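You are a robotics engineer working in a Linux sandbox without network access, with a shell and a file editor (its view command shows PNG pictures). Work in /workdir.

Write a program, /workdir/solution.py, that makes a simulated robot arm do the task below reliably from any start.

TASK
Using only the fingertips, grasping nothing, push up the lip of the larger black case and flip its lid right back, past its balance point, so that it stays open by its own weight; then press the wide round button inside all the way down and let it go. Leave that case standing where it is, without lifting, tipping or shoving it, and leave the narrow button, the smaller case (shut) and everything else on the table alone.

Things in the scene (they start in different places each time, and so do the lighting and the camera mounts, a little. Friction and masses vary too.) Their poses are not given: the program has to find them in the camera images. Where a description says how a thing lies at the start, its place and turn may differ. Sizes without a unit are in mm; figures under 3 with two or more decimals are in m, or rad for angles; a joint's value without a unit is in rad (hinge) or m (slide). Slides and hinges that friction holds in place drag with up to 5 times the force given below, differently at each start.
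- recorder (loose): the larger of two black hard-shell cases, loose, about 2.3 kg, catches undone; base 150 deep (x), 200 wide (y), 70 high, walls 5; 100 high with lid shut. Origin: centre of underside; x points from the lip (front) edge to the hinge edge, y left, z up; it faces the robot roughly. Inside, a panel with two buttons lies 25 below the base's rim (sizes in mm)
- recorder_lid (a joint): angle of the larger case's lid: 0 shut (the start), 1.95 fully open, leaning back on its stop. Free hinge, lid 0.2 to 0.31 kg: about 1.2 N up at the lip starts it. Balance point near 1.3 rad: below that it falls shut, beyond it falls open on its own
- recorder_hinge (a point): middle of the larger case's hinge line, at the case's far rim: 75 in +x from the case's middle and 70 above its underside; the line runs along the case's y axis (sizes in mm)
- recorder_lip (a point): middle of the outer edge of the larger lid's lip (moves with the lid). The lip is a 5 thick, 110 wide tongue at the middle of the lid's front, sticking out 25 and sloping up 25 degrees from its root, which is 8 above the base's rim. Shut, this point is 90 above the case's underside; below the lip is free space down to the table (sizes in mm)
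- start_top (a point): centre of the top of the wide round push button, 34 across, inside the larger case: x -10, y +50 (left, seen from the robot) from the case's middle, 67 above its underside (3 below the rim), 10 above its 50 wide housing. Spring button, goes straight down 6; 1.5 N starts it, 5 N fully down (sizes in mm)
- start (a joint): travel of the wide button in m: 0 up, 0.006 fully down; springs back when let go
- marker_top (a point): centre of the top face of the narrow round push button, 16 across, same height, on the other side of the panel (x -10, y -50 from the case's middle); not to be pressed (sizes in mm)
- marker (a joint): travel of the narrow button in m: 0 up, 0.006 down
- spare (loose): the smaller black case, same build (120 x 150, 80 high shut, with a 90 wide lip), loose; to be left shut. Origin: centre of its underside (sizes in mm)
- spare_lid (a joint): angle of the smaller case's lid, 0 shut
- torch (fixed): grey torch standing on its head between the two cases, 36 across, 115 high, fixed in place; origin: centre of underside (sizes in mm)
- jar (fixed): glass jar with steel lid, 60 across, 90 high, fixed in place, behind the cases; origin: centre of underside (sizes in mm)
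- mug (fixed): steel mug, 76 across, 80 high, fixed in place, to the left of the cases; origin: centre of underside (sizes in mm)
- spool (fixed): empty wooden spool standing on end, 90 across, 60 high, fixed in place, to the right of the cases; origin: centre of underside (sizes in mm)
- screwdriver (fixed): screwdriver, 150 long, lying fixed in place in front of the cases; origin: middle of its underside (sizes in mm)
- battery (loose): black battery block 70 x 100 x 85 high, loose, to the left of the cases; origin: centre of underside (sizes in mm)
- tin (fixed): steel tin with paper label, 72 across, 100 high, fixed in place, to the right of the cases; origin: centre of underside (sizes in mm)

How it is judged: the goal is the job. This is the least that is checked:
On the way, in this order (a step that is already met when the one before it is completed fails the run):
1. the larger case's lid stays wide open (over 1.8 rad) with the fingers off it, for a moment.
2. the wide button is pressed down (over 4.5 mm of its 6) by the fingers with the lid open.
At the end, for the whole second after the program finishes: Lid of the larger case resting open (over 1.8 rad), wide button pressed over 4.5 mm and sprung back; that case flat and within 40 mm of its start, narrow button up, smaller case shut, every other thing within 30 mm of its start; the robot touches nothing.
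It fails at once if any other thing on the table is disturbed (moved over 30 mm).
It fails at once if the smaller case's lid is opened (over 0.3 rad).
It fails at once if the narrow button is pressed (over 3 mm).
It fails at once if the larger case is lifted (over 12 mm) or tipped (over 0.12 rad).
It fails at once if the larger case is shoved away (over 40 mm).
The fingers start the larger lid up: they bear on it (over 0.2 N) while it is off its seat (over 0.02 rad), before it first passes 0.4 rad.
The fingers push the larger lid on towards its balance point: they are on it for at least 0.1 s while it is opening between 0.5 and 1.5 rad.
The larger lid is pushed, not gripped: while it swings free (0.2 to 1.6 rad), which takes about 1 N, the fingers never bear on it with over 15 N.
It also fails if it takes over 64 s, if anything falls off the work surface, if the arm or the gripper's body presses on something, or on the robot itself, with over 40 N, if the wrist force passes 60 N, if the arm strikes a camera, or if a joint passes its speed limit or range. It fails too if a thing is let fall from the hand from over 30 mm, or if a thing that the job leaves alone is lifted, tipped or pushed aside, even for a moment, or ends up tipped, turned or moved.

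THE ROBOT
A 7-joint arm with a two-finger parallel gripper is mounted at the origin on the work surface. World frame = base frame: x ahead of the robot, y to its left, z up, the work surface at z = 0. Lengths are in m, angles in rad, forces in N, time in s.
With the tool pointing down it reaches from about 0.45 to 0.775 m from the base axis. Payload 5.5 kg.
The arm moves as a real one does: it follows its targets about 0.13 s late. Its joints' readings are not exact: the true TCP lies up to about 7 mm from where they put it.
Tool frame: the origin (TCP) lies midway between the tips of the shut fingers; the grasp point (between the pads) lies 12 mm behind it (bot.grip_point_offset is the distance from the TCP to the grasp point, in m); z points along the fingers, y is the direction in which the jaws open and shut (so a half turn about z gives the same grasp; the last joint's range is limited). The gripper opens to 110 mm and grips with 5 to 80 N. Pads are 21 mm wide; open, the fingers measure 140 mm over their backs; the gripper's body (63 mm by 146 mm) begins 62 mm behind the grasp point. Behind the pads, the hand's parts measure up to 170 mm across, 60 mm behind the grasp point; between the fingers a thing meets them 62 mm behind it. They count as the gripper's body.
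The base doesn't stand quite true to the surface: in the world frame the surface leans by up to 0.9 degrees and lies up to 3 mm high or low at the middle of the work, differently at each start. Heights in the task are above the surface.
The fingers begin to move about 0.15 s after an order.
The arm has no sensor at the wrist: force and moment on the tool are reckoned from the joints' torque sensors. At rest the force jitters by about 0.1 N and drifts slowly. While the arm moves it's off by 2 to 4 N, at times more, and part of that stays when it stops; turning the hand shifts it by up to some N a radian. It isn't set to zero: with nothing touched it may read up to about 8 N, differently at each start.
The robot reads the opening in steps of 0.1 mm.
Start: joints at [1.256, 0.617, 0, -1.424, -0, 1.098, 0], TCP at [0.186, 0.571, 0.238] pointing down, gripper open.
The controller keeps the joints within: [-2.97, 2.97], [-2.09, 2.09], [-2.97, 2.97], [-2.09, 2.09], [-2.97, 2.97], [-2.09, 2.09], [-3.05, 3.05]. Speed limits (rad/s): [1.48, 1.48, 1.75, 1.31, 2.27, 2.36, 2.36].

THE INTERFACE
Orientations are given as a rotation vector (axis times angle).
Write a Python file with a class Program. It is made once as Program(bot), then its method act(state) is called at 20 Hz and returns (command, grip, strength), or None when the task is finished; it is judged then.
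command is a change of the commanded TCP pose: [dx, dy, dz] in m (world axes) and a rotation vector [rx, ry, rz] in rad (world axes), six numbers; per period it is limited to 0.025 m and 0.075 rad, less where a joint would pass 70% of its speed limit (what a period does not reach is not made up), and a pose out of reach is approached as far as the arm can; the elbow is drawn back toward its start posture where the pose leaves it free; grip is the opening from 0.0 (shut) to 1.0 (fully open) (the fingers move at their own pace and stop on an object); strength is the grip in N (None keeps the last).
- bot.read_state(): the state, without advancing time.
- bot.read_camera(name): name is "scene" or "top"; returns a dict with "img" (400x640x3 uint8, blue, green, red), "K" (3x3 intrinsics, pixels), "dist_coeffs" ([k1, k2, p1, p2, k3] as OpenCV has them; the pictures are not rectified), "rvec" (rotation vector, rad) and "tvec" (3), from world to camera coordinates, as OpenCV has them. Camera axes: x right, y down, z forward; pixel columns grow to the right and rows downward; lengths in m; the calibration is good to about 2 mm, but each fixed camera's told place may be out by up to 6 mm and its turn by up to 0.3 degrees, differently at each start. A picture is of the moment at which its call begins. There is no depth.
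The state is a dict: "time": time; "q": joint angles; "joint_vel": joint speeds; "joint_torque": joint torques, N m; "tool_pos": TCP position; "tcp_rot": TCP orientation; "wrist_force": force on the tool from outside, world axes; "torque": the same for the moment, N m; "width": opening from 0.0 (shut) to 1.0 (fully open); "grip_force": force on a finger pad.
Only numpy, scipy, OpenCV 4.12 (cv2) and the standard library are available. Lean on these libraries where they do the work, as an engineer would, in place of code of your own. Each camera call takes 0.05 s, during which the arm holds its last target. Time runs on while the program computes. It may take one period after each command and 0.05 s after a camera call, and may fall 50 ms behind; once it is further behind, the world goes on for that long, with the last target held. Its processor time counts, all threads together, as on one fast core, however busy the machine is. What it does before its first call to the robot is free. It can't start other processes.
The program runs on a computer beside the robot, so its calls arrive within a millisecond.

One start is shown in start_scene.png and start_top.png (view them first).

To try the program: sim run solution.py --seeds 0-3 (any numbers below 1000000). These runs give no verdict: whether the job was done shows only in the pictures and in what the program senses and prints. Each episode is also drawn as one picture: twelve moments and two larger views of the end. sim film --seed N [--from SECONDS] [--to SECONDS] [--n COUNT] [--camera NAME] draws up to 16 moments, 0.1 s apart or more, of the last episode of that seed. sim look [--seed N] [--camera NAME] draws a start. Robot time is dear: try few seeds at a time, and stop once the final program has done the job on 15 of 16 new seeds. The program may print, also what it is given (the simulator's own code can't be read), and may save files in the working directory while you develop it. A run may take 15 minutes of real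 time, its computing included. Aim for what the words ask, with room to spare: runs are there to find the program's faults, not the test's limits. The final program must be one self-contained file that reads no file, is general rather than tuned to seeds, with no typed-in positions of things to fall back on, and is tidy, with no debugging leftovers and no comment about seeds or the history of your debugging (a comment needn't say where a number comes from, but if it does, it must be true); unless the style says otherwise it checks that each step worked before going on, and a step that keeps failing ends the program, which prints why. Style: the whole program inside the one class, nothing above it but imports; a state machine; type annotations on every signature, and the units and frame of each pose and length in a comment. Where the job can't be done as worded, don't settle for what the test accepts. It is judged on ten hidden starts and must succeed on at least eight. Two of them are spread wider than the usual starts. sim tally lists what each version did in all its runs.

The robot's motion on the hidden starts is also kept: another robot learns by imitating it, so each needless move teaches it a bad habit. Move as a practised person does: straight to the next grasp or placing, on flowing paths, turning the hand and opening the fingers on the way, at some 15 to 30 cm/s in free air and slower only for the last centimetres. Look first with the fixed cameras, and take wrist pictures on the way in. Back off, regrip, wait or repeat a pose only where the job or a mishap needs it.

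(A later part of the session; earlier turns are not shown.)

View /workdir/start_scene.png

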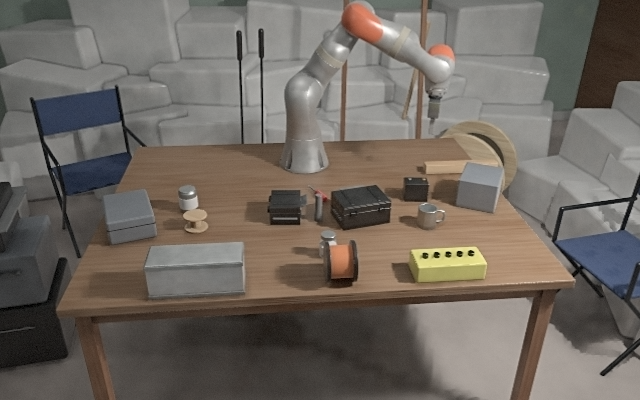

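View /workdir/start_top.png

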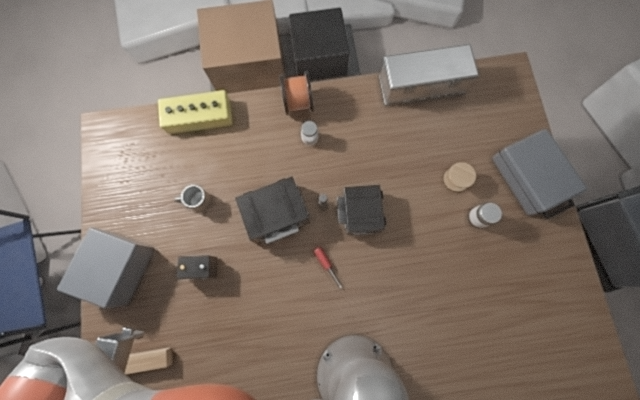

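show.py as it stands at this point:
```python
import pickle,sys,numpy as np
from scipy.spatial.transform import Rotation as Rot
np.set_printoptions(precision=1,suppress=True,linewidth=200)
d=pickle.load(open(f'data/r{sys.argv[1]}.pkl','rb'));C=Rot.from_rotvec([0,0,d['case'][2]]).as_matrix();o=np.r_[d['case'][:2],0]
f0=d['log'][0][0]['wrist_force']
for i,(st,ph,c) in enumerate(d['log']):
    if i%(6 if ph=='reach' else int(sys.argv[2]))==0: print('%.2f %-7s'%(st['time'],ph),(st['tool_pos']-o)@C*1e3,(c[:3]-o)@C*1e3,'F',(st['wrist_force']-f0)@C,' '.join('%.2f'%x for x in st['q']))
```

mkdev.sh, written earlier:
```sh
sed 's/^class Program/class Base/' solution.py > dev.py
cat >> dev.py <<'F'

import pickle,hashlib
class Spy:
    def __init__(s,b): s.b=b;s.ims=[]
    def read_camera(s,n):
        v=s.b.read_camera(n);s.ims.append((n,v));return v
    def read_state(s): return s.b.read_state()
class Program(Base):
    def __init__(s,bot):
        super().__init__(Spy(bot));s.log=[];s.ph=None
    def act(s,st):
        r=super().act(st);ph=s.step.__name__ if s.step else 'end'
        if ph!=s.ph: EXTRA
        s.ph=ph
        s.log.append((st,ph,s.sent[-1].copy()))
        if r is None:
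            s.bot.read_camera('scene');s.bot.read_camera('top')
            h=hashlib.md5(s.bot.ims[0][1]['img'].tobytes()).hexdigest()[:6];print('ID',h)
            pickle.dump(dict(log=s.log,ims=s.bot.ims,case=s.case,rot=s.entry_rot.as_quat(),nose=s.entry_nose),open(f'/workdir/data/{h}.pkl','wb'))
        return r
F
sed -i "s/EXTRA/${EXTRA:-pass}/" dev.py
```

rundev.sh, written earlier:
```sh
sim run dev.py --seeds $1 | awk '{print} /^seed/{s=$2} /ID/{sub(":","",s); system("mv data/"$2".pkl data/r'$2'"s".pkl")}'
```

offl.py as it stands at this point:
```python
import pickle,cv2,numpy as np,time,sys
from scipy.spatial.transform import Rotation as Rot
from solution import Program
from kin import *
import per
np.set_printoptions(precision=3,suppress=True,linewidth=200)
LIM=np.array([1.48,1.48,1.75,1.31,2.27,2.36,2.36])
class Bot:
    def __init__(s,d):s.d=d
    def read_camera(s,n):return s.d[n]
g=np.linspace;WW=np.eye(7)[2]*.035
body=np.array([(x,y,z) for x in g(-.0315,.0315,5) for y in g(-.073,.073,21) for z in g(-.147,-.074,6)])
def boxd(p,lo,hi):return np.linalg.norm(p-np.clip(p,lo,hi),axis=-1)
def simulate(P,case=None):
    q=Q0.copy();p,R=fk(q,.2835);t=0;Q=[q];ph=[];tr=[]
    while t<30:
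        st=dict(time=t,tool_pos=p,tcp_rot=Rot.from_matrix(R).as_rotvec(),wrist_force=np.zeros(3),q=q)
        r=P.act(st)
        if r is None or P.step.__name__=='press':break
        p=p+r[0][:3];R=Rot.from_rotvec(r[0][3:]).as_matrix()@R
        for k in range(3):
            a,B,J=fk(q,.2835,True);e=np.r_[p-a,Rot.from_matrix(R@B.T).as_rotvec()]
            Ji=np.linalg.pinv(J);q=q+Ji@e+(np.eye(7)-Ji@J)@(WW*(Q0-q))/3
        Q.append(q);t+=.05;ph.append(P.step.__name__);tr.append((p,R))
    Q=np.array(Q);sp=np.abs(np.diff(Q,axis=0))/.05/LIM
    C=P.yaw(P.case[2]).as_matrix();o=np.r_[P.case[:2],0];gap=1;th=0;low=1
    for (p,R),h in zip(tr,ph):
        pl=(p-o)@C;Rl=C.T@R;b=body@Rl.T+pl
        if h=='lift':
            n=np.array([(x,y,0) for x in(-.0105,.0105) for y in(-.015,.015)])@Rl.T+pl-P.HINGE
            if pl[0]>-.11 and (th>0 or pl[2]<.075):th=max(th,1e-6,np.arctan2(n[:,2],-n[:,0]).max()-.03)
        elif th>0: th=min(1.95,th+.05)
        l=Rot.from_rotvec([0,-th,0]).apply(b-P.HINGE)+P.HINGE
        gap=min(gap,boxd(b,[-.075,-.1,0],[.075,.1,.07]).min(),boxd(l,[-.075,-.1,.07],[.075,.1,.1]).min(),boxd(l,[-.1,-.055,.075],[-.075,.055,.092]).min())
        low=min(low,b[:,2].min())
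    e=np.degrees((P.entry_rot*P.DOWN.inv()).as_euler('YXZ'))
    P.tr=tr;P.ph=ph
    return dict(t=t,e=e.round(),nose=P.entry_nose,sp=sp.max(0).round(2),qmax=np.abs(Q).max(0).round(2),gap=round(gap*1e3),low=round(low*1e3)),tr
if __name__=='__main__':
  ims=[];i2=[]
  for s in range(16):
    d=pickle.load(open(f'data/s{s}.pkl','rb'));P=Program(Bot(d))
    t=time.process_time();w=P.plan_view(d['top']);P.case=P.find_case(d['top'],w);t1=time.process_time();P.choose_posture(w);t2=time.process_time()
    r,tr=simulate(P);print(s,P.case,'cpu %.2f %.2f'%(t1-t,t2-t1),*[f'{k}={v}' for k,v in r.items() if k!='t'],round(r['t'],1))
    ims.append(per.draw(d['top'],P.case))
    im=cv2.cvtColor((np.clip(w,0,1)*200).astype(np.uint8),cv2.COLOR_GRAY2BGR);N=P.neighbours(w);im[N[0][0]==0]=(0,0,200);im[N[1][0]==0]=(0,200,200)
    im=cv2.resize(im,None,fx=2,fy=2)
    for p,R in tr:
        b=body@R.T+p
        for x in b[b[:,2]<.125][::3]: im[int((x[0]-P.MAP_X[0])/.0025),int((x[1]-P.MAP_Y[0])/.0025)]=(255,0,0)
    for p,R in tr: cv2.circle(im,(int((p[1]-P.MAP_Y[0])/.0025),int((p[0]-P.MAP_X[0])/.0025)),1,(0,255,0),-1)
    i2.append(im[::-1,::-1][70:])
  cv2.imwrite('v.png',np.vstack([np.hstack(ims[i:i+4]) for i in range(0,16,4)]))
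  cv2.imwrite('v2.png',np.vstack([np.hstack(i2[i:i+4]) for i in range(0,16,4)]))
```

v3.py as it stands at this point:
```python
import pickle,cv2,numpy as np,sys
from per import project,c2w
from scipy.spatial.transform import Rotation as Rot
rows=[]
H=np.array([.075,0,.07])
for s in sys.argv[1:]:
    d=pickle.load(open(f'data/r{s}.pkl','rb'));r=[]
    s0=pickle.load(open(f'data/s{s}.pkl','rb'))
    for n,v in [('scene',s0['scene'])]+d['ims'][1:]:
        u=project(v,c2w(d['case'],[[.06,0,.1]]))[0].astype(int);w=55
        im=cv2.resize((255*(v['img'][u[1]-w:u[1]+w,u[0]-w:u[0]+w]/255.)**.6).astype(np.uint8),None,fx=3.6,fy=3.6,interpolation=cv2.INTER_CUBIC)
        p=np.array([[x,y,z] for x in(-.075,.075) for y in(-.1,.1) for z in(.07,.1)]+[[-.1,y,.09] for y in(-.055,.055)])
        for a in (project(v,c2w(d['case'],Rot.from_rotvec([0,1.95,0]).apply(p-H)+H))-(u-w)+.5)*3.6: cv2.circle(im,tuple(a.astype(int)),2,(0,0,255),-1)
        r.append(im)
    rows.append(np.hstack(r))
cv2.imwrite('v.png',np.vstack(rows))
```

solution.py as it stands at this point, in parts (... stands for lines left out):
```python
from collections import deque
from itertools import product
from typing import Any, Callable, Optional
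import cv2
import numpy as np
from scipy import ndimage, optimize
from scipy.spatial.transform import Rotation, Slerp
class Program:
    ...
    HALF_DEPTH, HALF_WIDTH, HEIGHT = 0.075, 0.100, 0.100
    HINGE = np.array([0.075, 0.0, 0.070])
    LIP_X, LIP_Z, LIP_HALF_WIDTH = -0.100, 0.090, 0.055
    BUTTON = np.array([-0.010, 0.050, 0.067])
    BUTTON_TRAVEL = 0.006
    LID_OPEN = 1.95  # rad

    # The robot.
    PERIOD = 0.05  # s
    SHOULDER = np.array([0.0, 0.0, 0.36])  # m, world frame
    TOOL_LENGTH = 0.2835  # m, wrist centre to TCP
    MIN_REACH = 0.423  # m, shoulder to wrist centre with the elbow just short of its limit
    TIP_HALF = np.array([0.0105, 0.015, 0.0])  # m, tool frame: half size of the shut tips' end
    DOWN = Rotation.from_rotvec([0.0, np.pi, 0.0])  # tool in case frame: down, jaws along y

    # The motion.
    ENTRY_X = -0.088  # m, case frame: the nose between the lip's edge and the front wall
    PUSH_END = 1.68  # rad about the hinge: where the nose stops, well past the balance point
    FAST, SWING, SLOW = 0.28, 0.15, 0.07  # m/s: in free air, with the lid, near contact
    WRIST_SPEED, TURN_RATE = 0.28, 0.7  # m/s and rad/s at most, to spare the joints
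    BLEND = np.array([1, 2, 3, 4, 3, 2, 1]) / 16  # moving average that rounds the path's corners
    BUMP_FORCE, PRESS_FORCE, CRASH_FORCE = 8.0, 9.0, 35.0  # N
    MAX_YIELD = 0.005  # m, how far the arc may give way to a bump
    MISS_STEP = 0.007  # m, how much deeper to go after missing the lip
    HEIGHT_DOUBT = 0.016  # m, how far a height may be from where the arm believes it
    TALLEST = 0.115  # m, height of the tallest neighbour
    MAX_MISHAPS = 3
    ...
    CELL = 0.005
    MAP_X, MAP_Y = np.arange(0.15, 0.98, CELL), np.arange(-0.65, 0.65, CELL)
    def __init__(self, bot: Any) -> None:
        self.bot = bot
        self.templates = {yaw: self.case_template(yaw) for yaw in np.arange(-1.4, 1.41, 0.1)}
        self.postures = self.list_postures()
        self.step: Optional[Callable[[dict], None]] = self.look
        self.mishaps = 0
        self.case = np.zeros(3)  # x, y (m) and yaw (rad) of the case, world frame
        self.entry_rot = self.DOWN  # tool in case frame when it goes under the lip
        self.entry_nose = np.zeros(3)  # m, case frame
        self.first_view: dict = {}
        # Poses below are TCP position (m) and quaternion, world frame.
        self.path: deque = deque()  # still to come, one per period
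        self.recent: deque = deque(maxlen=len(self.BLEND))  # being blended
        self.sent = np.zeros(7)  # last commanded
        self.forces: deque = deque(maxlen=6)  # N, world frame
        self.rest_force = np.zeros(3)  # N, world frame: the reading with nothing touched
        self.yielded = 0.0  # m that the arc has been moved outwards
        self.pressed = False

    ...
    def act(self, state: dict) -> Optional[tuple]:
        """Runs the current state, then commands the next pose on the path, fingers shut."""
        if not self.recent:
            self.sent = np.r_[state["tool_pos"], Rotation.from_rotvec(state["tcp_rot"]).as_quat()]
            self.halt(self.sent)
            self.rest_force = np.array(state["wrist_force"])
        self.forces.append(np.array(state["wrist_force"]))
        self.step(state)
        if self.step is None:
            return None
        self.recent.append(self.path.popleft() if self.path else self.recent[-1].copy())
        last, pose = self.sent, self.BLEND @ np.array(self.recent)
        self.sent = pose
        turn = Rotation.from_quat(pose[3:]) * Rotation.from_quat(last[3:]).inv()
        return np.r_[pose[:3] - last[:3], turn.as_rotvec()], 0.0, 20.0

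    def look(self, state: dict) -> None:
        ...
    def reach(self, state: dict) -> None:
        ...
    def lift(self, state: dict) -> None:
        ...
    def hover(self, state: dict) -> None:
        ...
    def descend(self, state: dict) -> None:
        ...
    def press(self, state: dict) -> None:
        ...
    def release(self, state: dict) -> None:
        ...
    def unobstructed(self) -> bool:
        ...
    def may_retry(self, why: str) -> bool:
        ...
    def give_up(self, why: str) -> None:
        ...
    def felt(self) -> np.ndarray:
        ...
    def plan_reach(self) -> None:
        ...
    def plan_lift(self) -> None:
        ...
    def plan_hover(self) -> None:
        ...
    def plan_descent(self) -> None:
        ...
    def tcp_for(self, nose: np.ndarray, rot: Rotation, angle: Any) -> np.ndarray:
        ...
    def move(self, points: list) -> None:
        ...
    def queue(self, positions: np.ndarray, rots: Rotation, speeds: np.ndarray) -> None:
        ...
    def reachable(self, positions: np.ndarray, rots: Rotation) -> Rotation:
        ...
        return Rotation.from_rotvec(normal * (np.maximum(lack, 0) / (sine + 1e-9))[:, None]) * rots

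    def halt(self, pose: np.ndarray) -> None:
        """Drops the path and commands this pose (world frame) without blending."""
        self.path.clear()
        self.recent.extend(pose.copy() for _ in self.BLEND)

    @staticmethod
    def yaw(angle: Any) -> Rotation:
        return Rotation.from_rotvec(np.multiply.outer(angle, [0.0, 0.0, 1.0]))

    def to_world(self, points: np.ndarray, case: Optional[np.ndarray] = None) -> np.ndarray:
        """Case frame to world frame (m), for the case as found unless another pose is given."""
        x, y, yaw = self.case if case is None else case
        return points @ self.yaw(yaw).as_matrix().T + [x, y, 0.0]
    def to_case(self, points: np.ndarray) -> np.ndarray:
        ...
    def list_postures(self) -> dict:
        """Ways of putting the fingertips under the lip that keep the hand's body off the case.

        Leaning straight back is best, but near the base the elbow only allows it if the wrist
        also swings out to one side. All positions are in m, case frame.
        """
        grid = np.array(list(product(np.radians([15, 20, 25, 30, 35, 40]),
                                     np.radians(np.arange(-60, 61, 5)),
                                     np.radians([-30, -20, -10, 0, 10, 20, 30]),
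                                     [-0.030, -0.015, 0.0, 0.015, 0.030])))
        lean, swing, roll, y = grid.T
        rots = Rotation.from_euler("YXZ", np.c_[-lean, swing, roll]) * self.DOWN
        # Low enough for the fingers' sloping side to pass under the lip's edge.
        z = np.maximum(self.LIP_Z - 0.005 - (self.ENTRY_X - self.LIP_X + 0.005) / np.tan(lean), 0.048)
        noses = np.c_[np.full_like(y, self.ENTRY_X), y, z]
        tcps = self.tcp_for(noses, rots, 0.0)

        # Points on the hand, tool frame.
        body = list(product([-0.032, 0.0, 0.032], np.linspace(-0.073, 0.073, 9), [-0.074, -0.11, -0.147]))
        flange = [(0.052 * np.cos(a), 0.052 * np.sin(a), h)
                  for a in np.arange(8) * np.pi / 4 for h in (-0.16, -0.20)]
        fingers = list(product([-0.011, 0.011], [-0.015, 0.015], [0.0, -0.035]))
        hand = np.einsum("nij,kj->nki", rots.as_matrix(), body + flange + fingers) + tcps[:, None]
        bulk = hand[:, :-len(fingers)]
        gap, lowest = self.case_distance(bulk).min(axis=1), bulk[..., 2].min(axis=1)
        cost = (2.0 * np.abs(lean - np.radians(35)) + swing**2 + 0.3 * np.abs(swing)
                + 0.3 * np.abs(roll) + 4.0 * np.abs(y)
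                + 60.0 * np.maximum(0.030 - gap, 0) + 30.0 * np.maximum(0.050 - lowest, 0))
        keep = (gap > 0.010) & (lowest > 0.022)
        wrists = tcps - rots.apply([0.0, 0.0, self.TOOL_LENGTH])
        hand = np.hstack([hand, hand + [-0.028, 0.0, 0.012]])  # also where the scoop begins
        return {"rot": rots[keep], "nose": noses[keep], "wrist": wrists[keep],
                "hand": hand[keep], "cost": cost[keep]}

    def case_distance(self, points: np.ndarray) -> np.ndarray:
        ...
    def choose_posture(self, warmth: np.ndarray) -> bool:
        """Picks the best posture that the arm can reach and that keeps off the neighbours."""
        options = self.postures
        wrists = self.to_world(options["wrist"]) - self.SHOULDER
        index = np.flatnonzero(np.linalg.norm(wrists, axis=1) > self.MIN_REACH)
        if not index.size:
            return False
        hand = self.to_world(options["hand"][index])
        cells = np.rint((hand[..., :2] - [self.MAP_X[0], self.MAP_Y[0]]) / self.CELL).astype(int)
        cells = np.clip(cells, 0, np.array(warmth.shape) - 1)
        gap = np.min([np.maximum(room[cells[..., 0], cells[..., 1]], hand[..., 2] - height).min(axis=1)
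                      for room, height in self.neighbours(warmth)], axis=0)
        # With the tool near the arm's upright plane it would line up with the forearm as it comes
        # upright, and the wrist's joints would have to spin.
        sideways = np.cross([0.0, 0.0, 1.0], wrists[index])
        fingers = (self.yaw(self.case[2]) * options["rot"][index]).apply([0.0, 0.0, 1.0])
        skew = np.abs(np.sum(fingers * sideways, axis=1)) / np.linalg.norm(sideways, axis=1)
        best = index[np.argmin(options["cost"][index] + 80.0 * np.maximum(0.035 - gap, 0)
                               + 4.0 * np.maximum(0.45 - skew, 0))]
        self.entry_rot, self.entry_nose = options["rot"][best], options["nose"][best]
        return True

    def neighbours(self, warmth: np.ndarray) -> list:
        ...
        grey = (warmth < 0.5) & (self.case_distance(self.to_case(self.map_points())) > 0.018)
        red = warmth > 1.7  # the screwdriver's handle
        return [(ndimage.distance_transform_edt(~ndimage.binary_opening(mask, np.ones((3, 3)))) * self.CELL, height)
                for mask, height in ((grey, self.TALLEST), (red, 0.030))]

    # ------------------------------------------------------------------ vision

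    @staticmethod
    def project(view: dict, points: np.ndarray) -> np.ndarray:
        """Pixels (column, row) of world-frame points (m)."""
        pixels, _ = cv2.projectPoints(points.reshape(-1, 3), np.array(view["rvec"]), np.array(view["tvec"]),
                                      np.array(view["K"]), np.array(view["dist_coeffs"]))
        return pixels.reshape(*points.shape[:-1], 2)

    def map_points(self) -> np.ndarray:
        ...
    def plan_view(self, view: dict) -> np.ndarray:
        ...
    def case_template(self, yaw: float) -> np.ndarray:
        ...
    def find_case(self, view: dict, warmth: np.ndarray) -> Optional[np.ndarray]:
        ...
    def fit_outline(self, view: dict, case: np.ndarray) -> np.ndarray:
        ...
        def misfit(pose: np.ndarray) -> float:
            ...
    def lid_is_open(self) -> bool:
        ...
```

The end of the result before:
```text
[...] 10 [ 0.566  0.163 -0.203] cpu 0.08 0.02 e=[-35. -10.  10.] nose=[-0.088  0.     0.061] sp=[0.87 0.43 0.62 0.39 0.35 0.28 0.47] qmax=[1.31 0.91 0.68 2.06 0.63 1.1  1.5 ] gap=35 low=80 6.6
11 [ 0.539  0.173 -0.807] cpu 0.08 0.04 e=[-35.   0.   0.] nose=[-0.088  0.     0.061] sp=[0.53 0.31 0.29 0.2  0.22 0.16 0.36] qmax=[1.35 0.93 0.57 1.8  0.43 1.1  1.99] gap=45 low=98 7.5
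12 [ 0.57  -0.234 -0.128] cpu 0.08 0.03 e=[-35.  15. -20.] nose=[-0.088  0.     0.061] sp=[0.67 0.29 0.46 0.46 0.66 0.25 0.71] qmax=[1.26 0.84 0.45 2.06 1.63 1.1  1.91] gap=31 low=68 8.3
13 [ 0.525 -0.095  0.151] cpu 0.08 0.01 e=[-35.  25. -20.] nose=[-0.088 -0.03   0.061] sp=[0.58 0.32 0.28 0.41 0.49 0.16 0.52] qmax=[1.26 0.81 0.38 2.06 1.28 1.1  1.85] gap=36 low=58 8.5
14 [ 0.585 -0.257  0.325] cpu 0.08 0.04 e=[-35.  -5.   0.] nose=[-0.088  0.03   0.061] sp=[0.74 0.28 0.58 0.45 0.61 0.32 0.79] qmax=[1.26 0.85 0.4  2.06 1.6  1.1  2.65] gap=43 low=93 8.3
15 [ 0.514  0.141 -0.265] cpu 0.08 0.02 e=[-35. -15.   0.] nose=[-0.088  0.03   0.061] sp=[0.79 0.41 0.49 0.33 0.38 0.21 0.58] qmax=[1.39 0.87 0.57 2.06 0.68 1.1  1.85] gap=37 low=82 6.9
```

```bash
cd /workdir; python3 - <<'E'
s=open('solution.py').read()
s=s.replace("60.0 * np.maximum(0.030 - gap, 0)","3000.0 * np.maximum(0.035 - gap, 0)**2").replace("80.0 * np.maximum(0.035 - gap, 0)","2000.0 * np.maximum(0.040 - gap, 0)**2")
s=s.replace('''        last, pose = self.sent, self.BLEND @ np.array(self.recent)
        self.sent = pose
        turn = Rotation.from_quat(pose[3:]) * Rotation.from_quat(last[3:]).inv()
        return np.r_[pose[:3] - last[:3], turn.as_rotvec()], 0.0, 20.0
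''','''        last, self.sent = self.sent, self.BLEND @ np.array(self.recent)
        self.history.append(np.r_[self.bot.read_state()["time"], self.sent])
        return self.change(last, self.sent) + 0.2 * self.shortfall(state), 0.0, 20.0
''')
s=s.replace('''            self.sent = np.r_[state["tool_pos"], Rotation.from_rotvec(state["tcp_rot"]).as_quat()]
''','''            self.sent = self.measured(state)
''')
s=s.replace('''    @staticmethod
    def yaw(''','''    def shortfall(self, state: dict) -> np.ndarray:
        """Motion (m and rad, world frame) that the controller has dropped at a joint's speed limit."""
        times, *poses = np.array(self.history).T
        expected = np.array([np.interp(state["time"] - self.LAG, times, axis) for axis in poses])
        error = self.change(self.measured(state), expected)
        slack = np.repeat([0.002, 0.008], 3)
        return error - np.clip(error, -slack, slack)

    @staticmethod
    def change(start: np.ndarray, end: np.ndarray) -> np.ndarray:
        """Shift (m) and rotation vector (rad) from one pose to another, world frame."""
        turn = Rotation.from_quat(end[3:]) * Rotation.from_quat(start[3:]).inv()
        return np.r_[end[:3] - start[:3], turn.as_rotvec()]

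    @staticmethod
    def measured(state: dict) -> np.ndarray:
        """TCP position (m) and quaternion, world frame."""
        return np.r_[state["tool_pos"], Rotation.from_rotvec(state["tcp_rot"]).as_quat()]

    @staticmethod
    def yaw(''')
s=s.replace("    PERIOD = 0.05  # s\n","    PERIOD = 0.05  # s\n    LAG = 0.175  # s from sending a pose until the arm is there\n")
s=s.replace("# last commanded\n","# last commanded\n        self.history: deque = deque(maxlen=8)  # time (s) and pose of the last commands\n")
open('solution.py','w').write(s)
s=open('offl.py').read()
s=s.replace("    q=Q0.copy();p,R","    P.shortfall=lambda st:0;P.bot=P.bot or Bot(None);P.bot.read_state=lambda:dict(time=0);P.lid_is_open=lambda:True\n    q=Q0.copy();p,R");open('offl.py','w').write(s)
E
sed -i 's/s.log.append((st,ph,s.sent.copy()))/s.log.append((st,ph,s.sent.copy()));s.sf=getattr(s,"sf",[])+[s.shortfall(st)]/; s/dict(log=s.log,/dict(sf=s.sf,yl=s.yielded,log=s.log,/' mkdev.sh
cat > summ.py <<'E'
import pickle,sys,numpy as np
from scipy.spatial.transform import Rotation as Rot
np.set_printoptions(precision=2,suppress=True,linewidth=200)
LIM=np.array([1.48,1.48,1.75,1.31,2.27,2.36,2.36])
for s in sys.argv[1:]:
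    d=pickle.load(open(f'data/r{s}.pkl','rb'));L=d['log'];ph=np.array([l[1] for l in L]);F=np.array([l[0]['wrist_force'] for l in L]);Z=np.array([l[0]['tool_pos'][2] for l in L])
    i=np.flatnonzero(ph=='lift');f=F[i]-F[i[0]-6:i[0]].mean(0);f=(f[1:]+f[:-1])/2
    j=np.flatnonzero(ph=='press');sf=np.abs(d['sf'])
    e=np.degrees((Rot.from_quat(d['rot'])*Rot.from_rotvec([0,-np.pi,0])).as_euler('YXZ')).round()
    on=''
    if len(j):
        fz=F[j[0]:j[-1]+8,2]-np.median(F[j[0]-6:j[0],2]);on='press %.1fs stop z %.1f peak %.0f'%(len(j)*.05,Z[j[0]:j[-1]+8].min()*1e3,fz.max())
    print(s,d['case'],e,'liftF %.1f'%np.linalg.norm(f,axis=1).max(),'yield %.0f'%(d['yl']*1e3),on,'sf %.1fmm %.3f'%(sf[:,:3].max()*1e3,sf[:,3:].max()),'sp',(np.abs([l[0]['joint_vel'] for l in L])/LIM).max(0),'q4 %.2f q7 %.2f'%tuple(np.abs([l[0]['q'] for l in L]).max(0)[[3,6]]))
E
python3 offl.py | sed -n 3p; bash mkdev.sh; for s in 4 7 14; do bash rundev.sh $s; done; python3 summ.py 4 7 14; python3 v3.py 4 7 14;  python3 show.py 7 2 | awk '$1>3.6'
```

View /workdir/v.png

```text
2 [0.508 0.29  0.14 ] cpu 0.09 0.03 e=[-35. -20.   0.] nose=[-0.088  0.     0.061] sp=[0.9  0.45 0.63 0.39 0.41 0.25 0.64] qmax=[1.5  0.91 0.63 2.06 0.79 1.1  1.75] gap=28 low=78 6.5
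seed 4: ran (10.15 s)
  peaks (forces smoothed over 0.04 s; joint_speed as a share of its limit): {'wrist_N': 19.18, 'joint_speed': 0.7}
  printed:
    Done: the lid is open and the button has been pressed.
    ID 7321c8
seed 4 drawn, picture: /workdir/pics/film_21_4.png
1 run
seed 7: ran (11.94 s, 0.19 s of it while the program computed)
  peaks (forces smoothed over 0.04 s; joint_speed as a share of its limit): {'wrist_N': 12.66, 'joint_speed': 0.7}
  printed:
    Done: the lid is open and the button has been pressed.
    ID 523f40
seed 7 drawn, picture: /workdir/pics/film_22_7.png
1 run
seed 14: ran (11.96 s, 0.06 s of it while the program computed)
  peaks (forces smoothed over 0.04 s; joint_speed as a share of its limit): {'wrist_N': 11.81, 'joint_speed': 0.7}
  printed:
    Done: the lid is open and the button has been pressed.
    ID b48caa
seed 14 drawn, picture: /workdir/pics/film_23_14.png
1 run
4 [ 0.63  0.1  -0.16] [-35. -10.  -0.] liftF 8.1 yield 0 press 1.0s stop z 66.8 peak 18 sf 3.0mm 0.007 sp [0.7  0.4  0.53 0.48 0.2  0.39 0.37] q4 2.06 q7 1.07
7 [ 0.6  -0.2  -0.12] [-35.  15.  -0.] liftF 8.1 yield 0 press 1.2s stop z 64.4 peak 14 sf 12.3mm 0.051 sp [0.7  0.27 0.58 0.59 0.5  0.38 0.69] q4 2.06 q7 2.28
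14 [ 0.58 -0.26  0.32] [-35.  -5.   0.] liftF 8.5 yield 0 press 1.2s stop z 66.3 peak 13 sf 6.3mm 0.023 sp [0.7  0.33 0.58 0.48 0.48 0.37 0.63] q4 2.06 q7 2.53
3.84 reach   [-125.    39.8  170.1] [-133.8   12.7  144.9] F [-1.3 -3.1  0.3] -0.65 0.47 0.08 -2.06 1.00 0.58 -1.48
4.04 lift    [-134.4   11.1  140.3] [-138.3    0.3  115.5] F [-0.7 -4.1 -0.7] -0.75 0.55 0.11 -2.06 1.07 0.57 -1.62
4.14 lift    [-137.     4.   125.6] [-137.6   -2.6  101.5] F [-2.8 -5.   1.1] -0.78 0.59 0.13 -2.06 1.11 0.55 -1.69
4.24 lift    [-137.8   -0.4  111.3] [-133.4   -3.4   87.9] F [-2.7 -6.4  1.3] -0.82 0.63 0.15 -2.06 1.15 0.53 -1.75
4.34 lift    [-135.8   -2.7   97.5] [-127.3   -3.    76.1] F [-2.8 -4.3  0.6] -0.84 0.66 0.18 -2.06 1.21 0.50 -1.82
4.44 lift    [-131.    -3.2   84.7] [-121.5   -3.    67.8] F [-0.1 -3.5  0.2] -0.87 0.70 0.22 -2.06 1.28 0.45 -1.91
4.54 lift    [-125.3   -3.1   74.2] [-116.1   -3.4   62.6] F [-2.1 -3.1  2. ] -0.89 0.74 0.26 -2.06 1.36 0.41 -2.00
4.64 lift    [-119.8   -3.2   66.9] [-110.4   -3.7   59. ] F [-2.2 -1.6  1.5] -0.92 0.76 0.30 -2.06 1.45 0.37 -2.09
4.74 lift    [-114.4   -3.5   62. ] [-104.4   -4.    57.9] F [-2.3 -3.8  1.1] -0.93 0.78 0.32 -2.06 1.53 0.34 -2.18
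4.84 lift    [-108.7   -3.8   59.1] [-100.    -4.2   60.1] F [-1.8 -3.2  2.2] -0.93 0.80 0.33 -2.05 1.61 0.33 -2.25
4.94 lift    [-103.5   -4.1   59. ] [-98.1  -4.1  65.4] F [-1.4 -4.5  0.2] -0.91 0.80 0.33 -2.05 1.65 0.33 -2.28
5.04 lift    [-100.2   -4.1   62.2] [-97.3  -3.9  72.4] F [-1.1 -5.   0.8] -0.90 0.79 0.32 -2.05 1.65 0.33 -2.27
5.14 lift    [-98.5  -4.   67.8] [-96.   -3.8  79.8] F [-2.4 -3.8  1.3] -0.89 0.77 0.31 -2.05 1.62 0.33 -2.23
5.24 lift    [-97.3  -3.9  74.6] [-93.9  -4.   88.4] F [-4.7 -5.9 -2.2] -0.87 0.75 0.29 -2.04 1.57 0.33 -2.16
5.34 lift    [-96.   -3.9  82. ] [-90.6  -4.6  98.7] F [-7.2 -5.2 -0.7] -0.83 0.72 0.27 -2.04 1.48 0.33 -2.04
5.44 lift    [-93.8  -4.1  89.7] [-86.   -5.4 110.5] F [-6.8 -3.3 -0.4] -0.78 0.69 0.22 -2.03 1.37 0.33 -1.88
5.54 lift    [-91.   -4.4  97.5] [-80.   -6.6 122.8] F [-8.7 -2.4 -1. ] -0.70 0.66 0.15 -2.01 1.26 0.34 -1.72
5.64 lift    [-87.3  -4.9 105.6] [-73.   -8.  134.6] F [-6.5 -3.7 -0.7] -0.61 0.63 0.07 -1.99 1.14 0.37 -1.56
5.74 lift    [-82.8  -5.4 114.4] [-65.6  -9.6 146.3] F [-6.8 -3.5  1.9] -0.51 0.61 -0.02 -1.96 1.03 0.41 -1.39
5.84 lift    [-77.4  -6.1 124. ] [-58.  -11.3 158. ] F [-7.6 -3.  -0.5] -0.41 0.60 -0.12 -1.92 0.92 0.46 -1.23
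5.94 lift    [-71.1  -7.  134.9] [-49.8 -13.2 169.7] F [-9.9 -4.   0.6] -0.31 0.60 -0.22 -1.87 0.81 0.52 -1.07
6.04 lift    [-63.   -8.3 148. ] [-40.4 -14.5 180.9] F [-5.9 -2.5  2.1] -0.20 0.61 -0.32 -1.81 0.69 0.60 -0.91
6.14 lift    [-52.6 -10.2 163.5] [-29.6 -15.  191.3] F [-4.1 -1.1 -0. ] -0.12 0.62 -0.40 -1.73 0.59 0.69 -0.77
6.24 lift    [-41.  -12.  178.7] [-17.9 -15.  200.6] F [-1.5 -3.9 -0.1] -0.08 0.63 -0.44 -1.66 0.51 0.76 -0.66
6.34 lift    [-29.  -13.2 191.6] [ -5.2 -15.  208.7] F [-2.2 -2.5  0.4] -0.06 0.65 -0.46 -1.60 0.46 0.82 -0.60
6.44 lift    [-16.8 -13.9 201.9] [  8.1 -15.  215.6] F [-2.  -3.2  1.8] -0.06 0.66 -0.45 -1.54 0.43 0.87 -0.55
6.54 lift    [ -3.9 -14.1 210. ] [ 21.8 -15.  221.1] F [-1.9 -2.4  1.2] -0.07 0.67 -0.44 -1.49 0.41 0.90 -0.53
6.64 lift    [  9.4 -14.2 216.6] [ 35.2 -15.  225.2] F [ 0.4 -3.   3. ] -0.08 0.69 -0.43 -1.44 0.40 0.93 -0.50
6.74 lift    [ 22.9 -14.2 221.7] [ 48.1 -15.  227.9] F [-2.7 -3.3  0.5] -0.10 0.71 -0.41 -1.38 0.38 0.96 -0.48
6.84 lift    [ 36.2 -14.2 225.4] [ 60.2 -15.  229.5] F [-1.1 -2.7  1. ] -0.11 0.73 -0.40 -1.33 0.37 0.98 -0.46
6.94 hover   [ 48.8 -14.2 227.8] [ 70.7 -14.6 230.1] F [-2.4 -5.5  1.9] -0.12 0.75 -0.38 -1.28 0.36 1.01 -0.44
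7.04 hover   [ 60.4 -14.1 229.1] [ 73.5 -11.1 229.9] F [-1.1 -3.4  0.7] -0.13 0.77 -0.37 -1.23 0.35 1.03 -0.42
7.14 hover   [ 67.9 -12.5 229.5] [ 63.7  -2.1 228.2] F [ 1.1 -4.5  1.3] -0.14 0.79 -0.35 -1.20 0.34 1.04 -0.41
7.24 hover   [ 66.2  -6.8 228.6] [ 47.1   9.8 224.2] F [ 1.6 -4.9  2. ] -0.14 0.79 -0.34 -1.21 0.32 1.04 -0.39
7.34 hover   [ 55.9   2.8 226.2] [ 30.6  21.5 216.6] F [ 1.4 -4.4  1.8] -0.13 0.77 -0.33 -1.24 0.30 1.04 -0.37
7.44 hover   [ 41.5  14.  221. ] [ 16.   31.7 204.8] F [ 1.3 -2.7  1.2] -0.11 0.75 -0.32 -1.29 0.28 1.03 -0.35
7.54 hover   [ 26.6  25.  212. ] [  4.4  39.9 188.8] F [-0.8 -5.3  1.6] -0.10 0.73 -0.31 -1.34 0.27 1.01 -0.34
7.64 hover   [ 13.4  34.5 198.9] [ -3.5  45.4 169.6] F [ 1.4 -2.4  2.7] -0.09 0.73 -0.30 -1.38 0.25 0.99 -0.32
7.74 descend [  3.1  41.8 182.1] [ -7.8  48.5 148.9] F [-0.7 -2.1  0.7] -0.08 0.74 -0.29 -1.41 0.24 0.98 -0.31
7.94 descend [ -5.7  47.7 157.3] [ -9.6  49.7 129.1] F [-1.  -3.7  4.2] -0.08 0.76 -0.27 -1.43 0.23 0.95 -0.29
8.04 descend [ -7.8  49.3 141.2] [-10.   50.  112.3] F [ 1.5 -5.1  0.9] -0.09 0.79 -0.26 -1.43 0.23 0.94 -0.29
8.14 descend [ -9.1  50.2 123.3] [-10.   50.   99.3] F [-0.1 -4.3 -0.8] -0.09 0.82 -0.24 -1.43 0.22 0.92 -0.28
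8.24 descend [ -9.6  50.5 108. ] [-10.  50.  90.] F [ 0.4 -4.8 -1.3] -0.10 0.84 -0.23 -1.43 0.22 0.90 -0.28
8.34 descend [-9.8 50.5 96.2] [-10.   50.   83.3] F [ 1.1 -4.   1.4] -0.11 0.86 -0.22 -1.43 0.22 0.88 -0.27
8.44 descend [-9.9 50.5 87.5] [-10.   50.   78.7] F [ 0.3 -3.7  1. ] -0.11 0.87 -0.21 -1.43 0.21 0.86 -0.27
8.54 press   [-9.9 50.6 81.3] [-10.   50.   76.4] F [ 0.1 -4.7  1.9] -0.12 0.88 -0.20 -1.43 0.20 0.85 -0.27
8.64 press   [-9.9 50.6 77.4] [-10.   50.   74.7] F [-0.4 -5.   0.7] -0.13 0.88 -0.19 -1.43 0.20 0.85 -0.26
8.74 press   [-9.8 50.5 75.2] [-10.  50.  73.] F [ 0.3 -4.2  0.6] -0.13 0.89 -0.18 -1.43 0.19 0.84 -0.26
8.84 press   [-9.8 50.6 73.4] [-10.   50.   71.3] F [-0.2 -3.8  0.2] -0.14 0.89 -0.18 -1.43 0.18 0.84 -0.25
8.94 press   [-9.8 50.6 71.6] [-10.   50.   69.6] F [-0.1 -3.7  0.1] -0.14 0.89 -0.17 -1.43 0.18 0.83 -0.25
9.04 press   [-9.8 50.6 70. ] [-10.  50.  68.] F [-0.7 -2.   2.6] -0.14 0.89 -0.16 -1.43 0.17 0.83 -0.25
9.14 press   [-9.8 50.6 68.3] [-10.   50.   66.9] F [-1.1 -2.1  2.9] -0.15 0.90 -0.16 -1.43 0.17 0.83 -0.24
9.24 press   [-9.8 50.6 66.9] [-10.   50.   66.3] F [-1.3 -2.7  3.8] -0.15 0.90 -0.15 -1.43 0.16 0.83 -0.24
9.34 press   [-9.8 50.6 66. ] [-10.   50.   65.8] F [-1.8 -3.   3.9] -0.16 0.90 -0.14 -1.43 0.15 0.82 -0.23
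9.44 press   [-9.7 50.6 65.4] [-10.   50.   65.4] F [-2.4 -3.3  4.5] -0.16 0.90 -0.14 -1.43 0.15 0.82 -0.23
9.54 press   [-9.7 50.6 64.9] [-10.   50.   65.1] F [-2.8 -2.7  5.2] -0.16 0.90 -0.13 -1.43 0.14 0.82 -0.23
9.64 press   [-9.7 50.6 64.5] [-10.   50.   64.8] F [-3.2 -2.1  8.4] -0.17 0.90 -0.13 -1.43 0.14 0.82 -0.22
9.74 release [-9.7 50.6 64.4] [-10.   50.   66.6] F [-5.7 -2.5 14.1] -0.17 0.90 -0.12 -1.43 0.13 0.82 -0.22
9.84 release [-9.8 50.6 64.9] [-10.   50.   73.8] F [-2.4 -3.4  4.6] -0.17 0.90 -0.12 -1.43 0.13 0.82 -0.22
9.94 release [-9.8 50.5 68.6] [-10.   50.   86.4] F [-0.4 -3.2  1.4] -0.17 0.89 -0.12 -1.43 0.12 0.83 -0.21
10.04 release [-9.9 50.6 77.5] [-10.   50.  100.9] F [ 0.7 -2.4 -0.8] -0.18 0.88 -0.11 -1.43 0.12 0.84 -0.21
10.14 release [-9.8 50.6 90.3] [-10.   50.  115.3] F [-1.4 -2.3 -2.1] -0.18 0.86 -0.11 -1.43 0.11 0.86 -0.21
10.24 release [ -9.7  50.6 104.4] [-10.  50. 128.] F [ 0.1 -2.7 -1.9] -0.18 0.84 -0.11 -1.43 0.10 0.88 -0.20
10.34 release [ -9.7  50.6 118.1] [-10.   50.  135.2] F [ 0.2 -4.1 -0.9] -0.18 0.81 -0.11 -1.43 0.10 0.91 -0.20
10.44 release [ -9.6  50.5 128.6] [-10.  50. 137.] F [-1.1 -2.1  0.7] -0.18 0.80 -0.10 -1.42 0.09 0.93 -0.19
10.54 end     [ -9.6  50.5 134. ] [-10.  50. 137.] F [-0.9 -1.9 -0.2] -0.18 0.79 -0.10 -1.42 0.09 0.93 -0.19
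```

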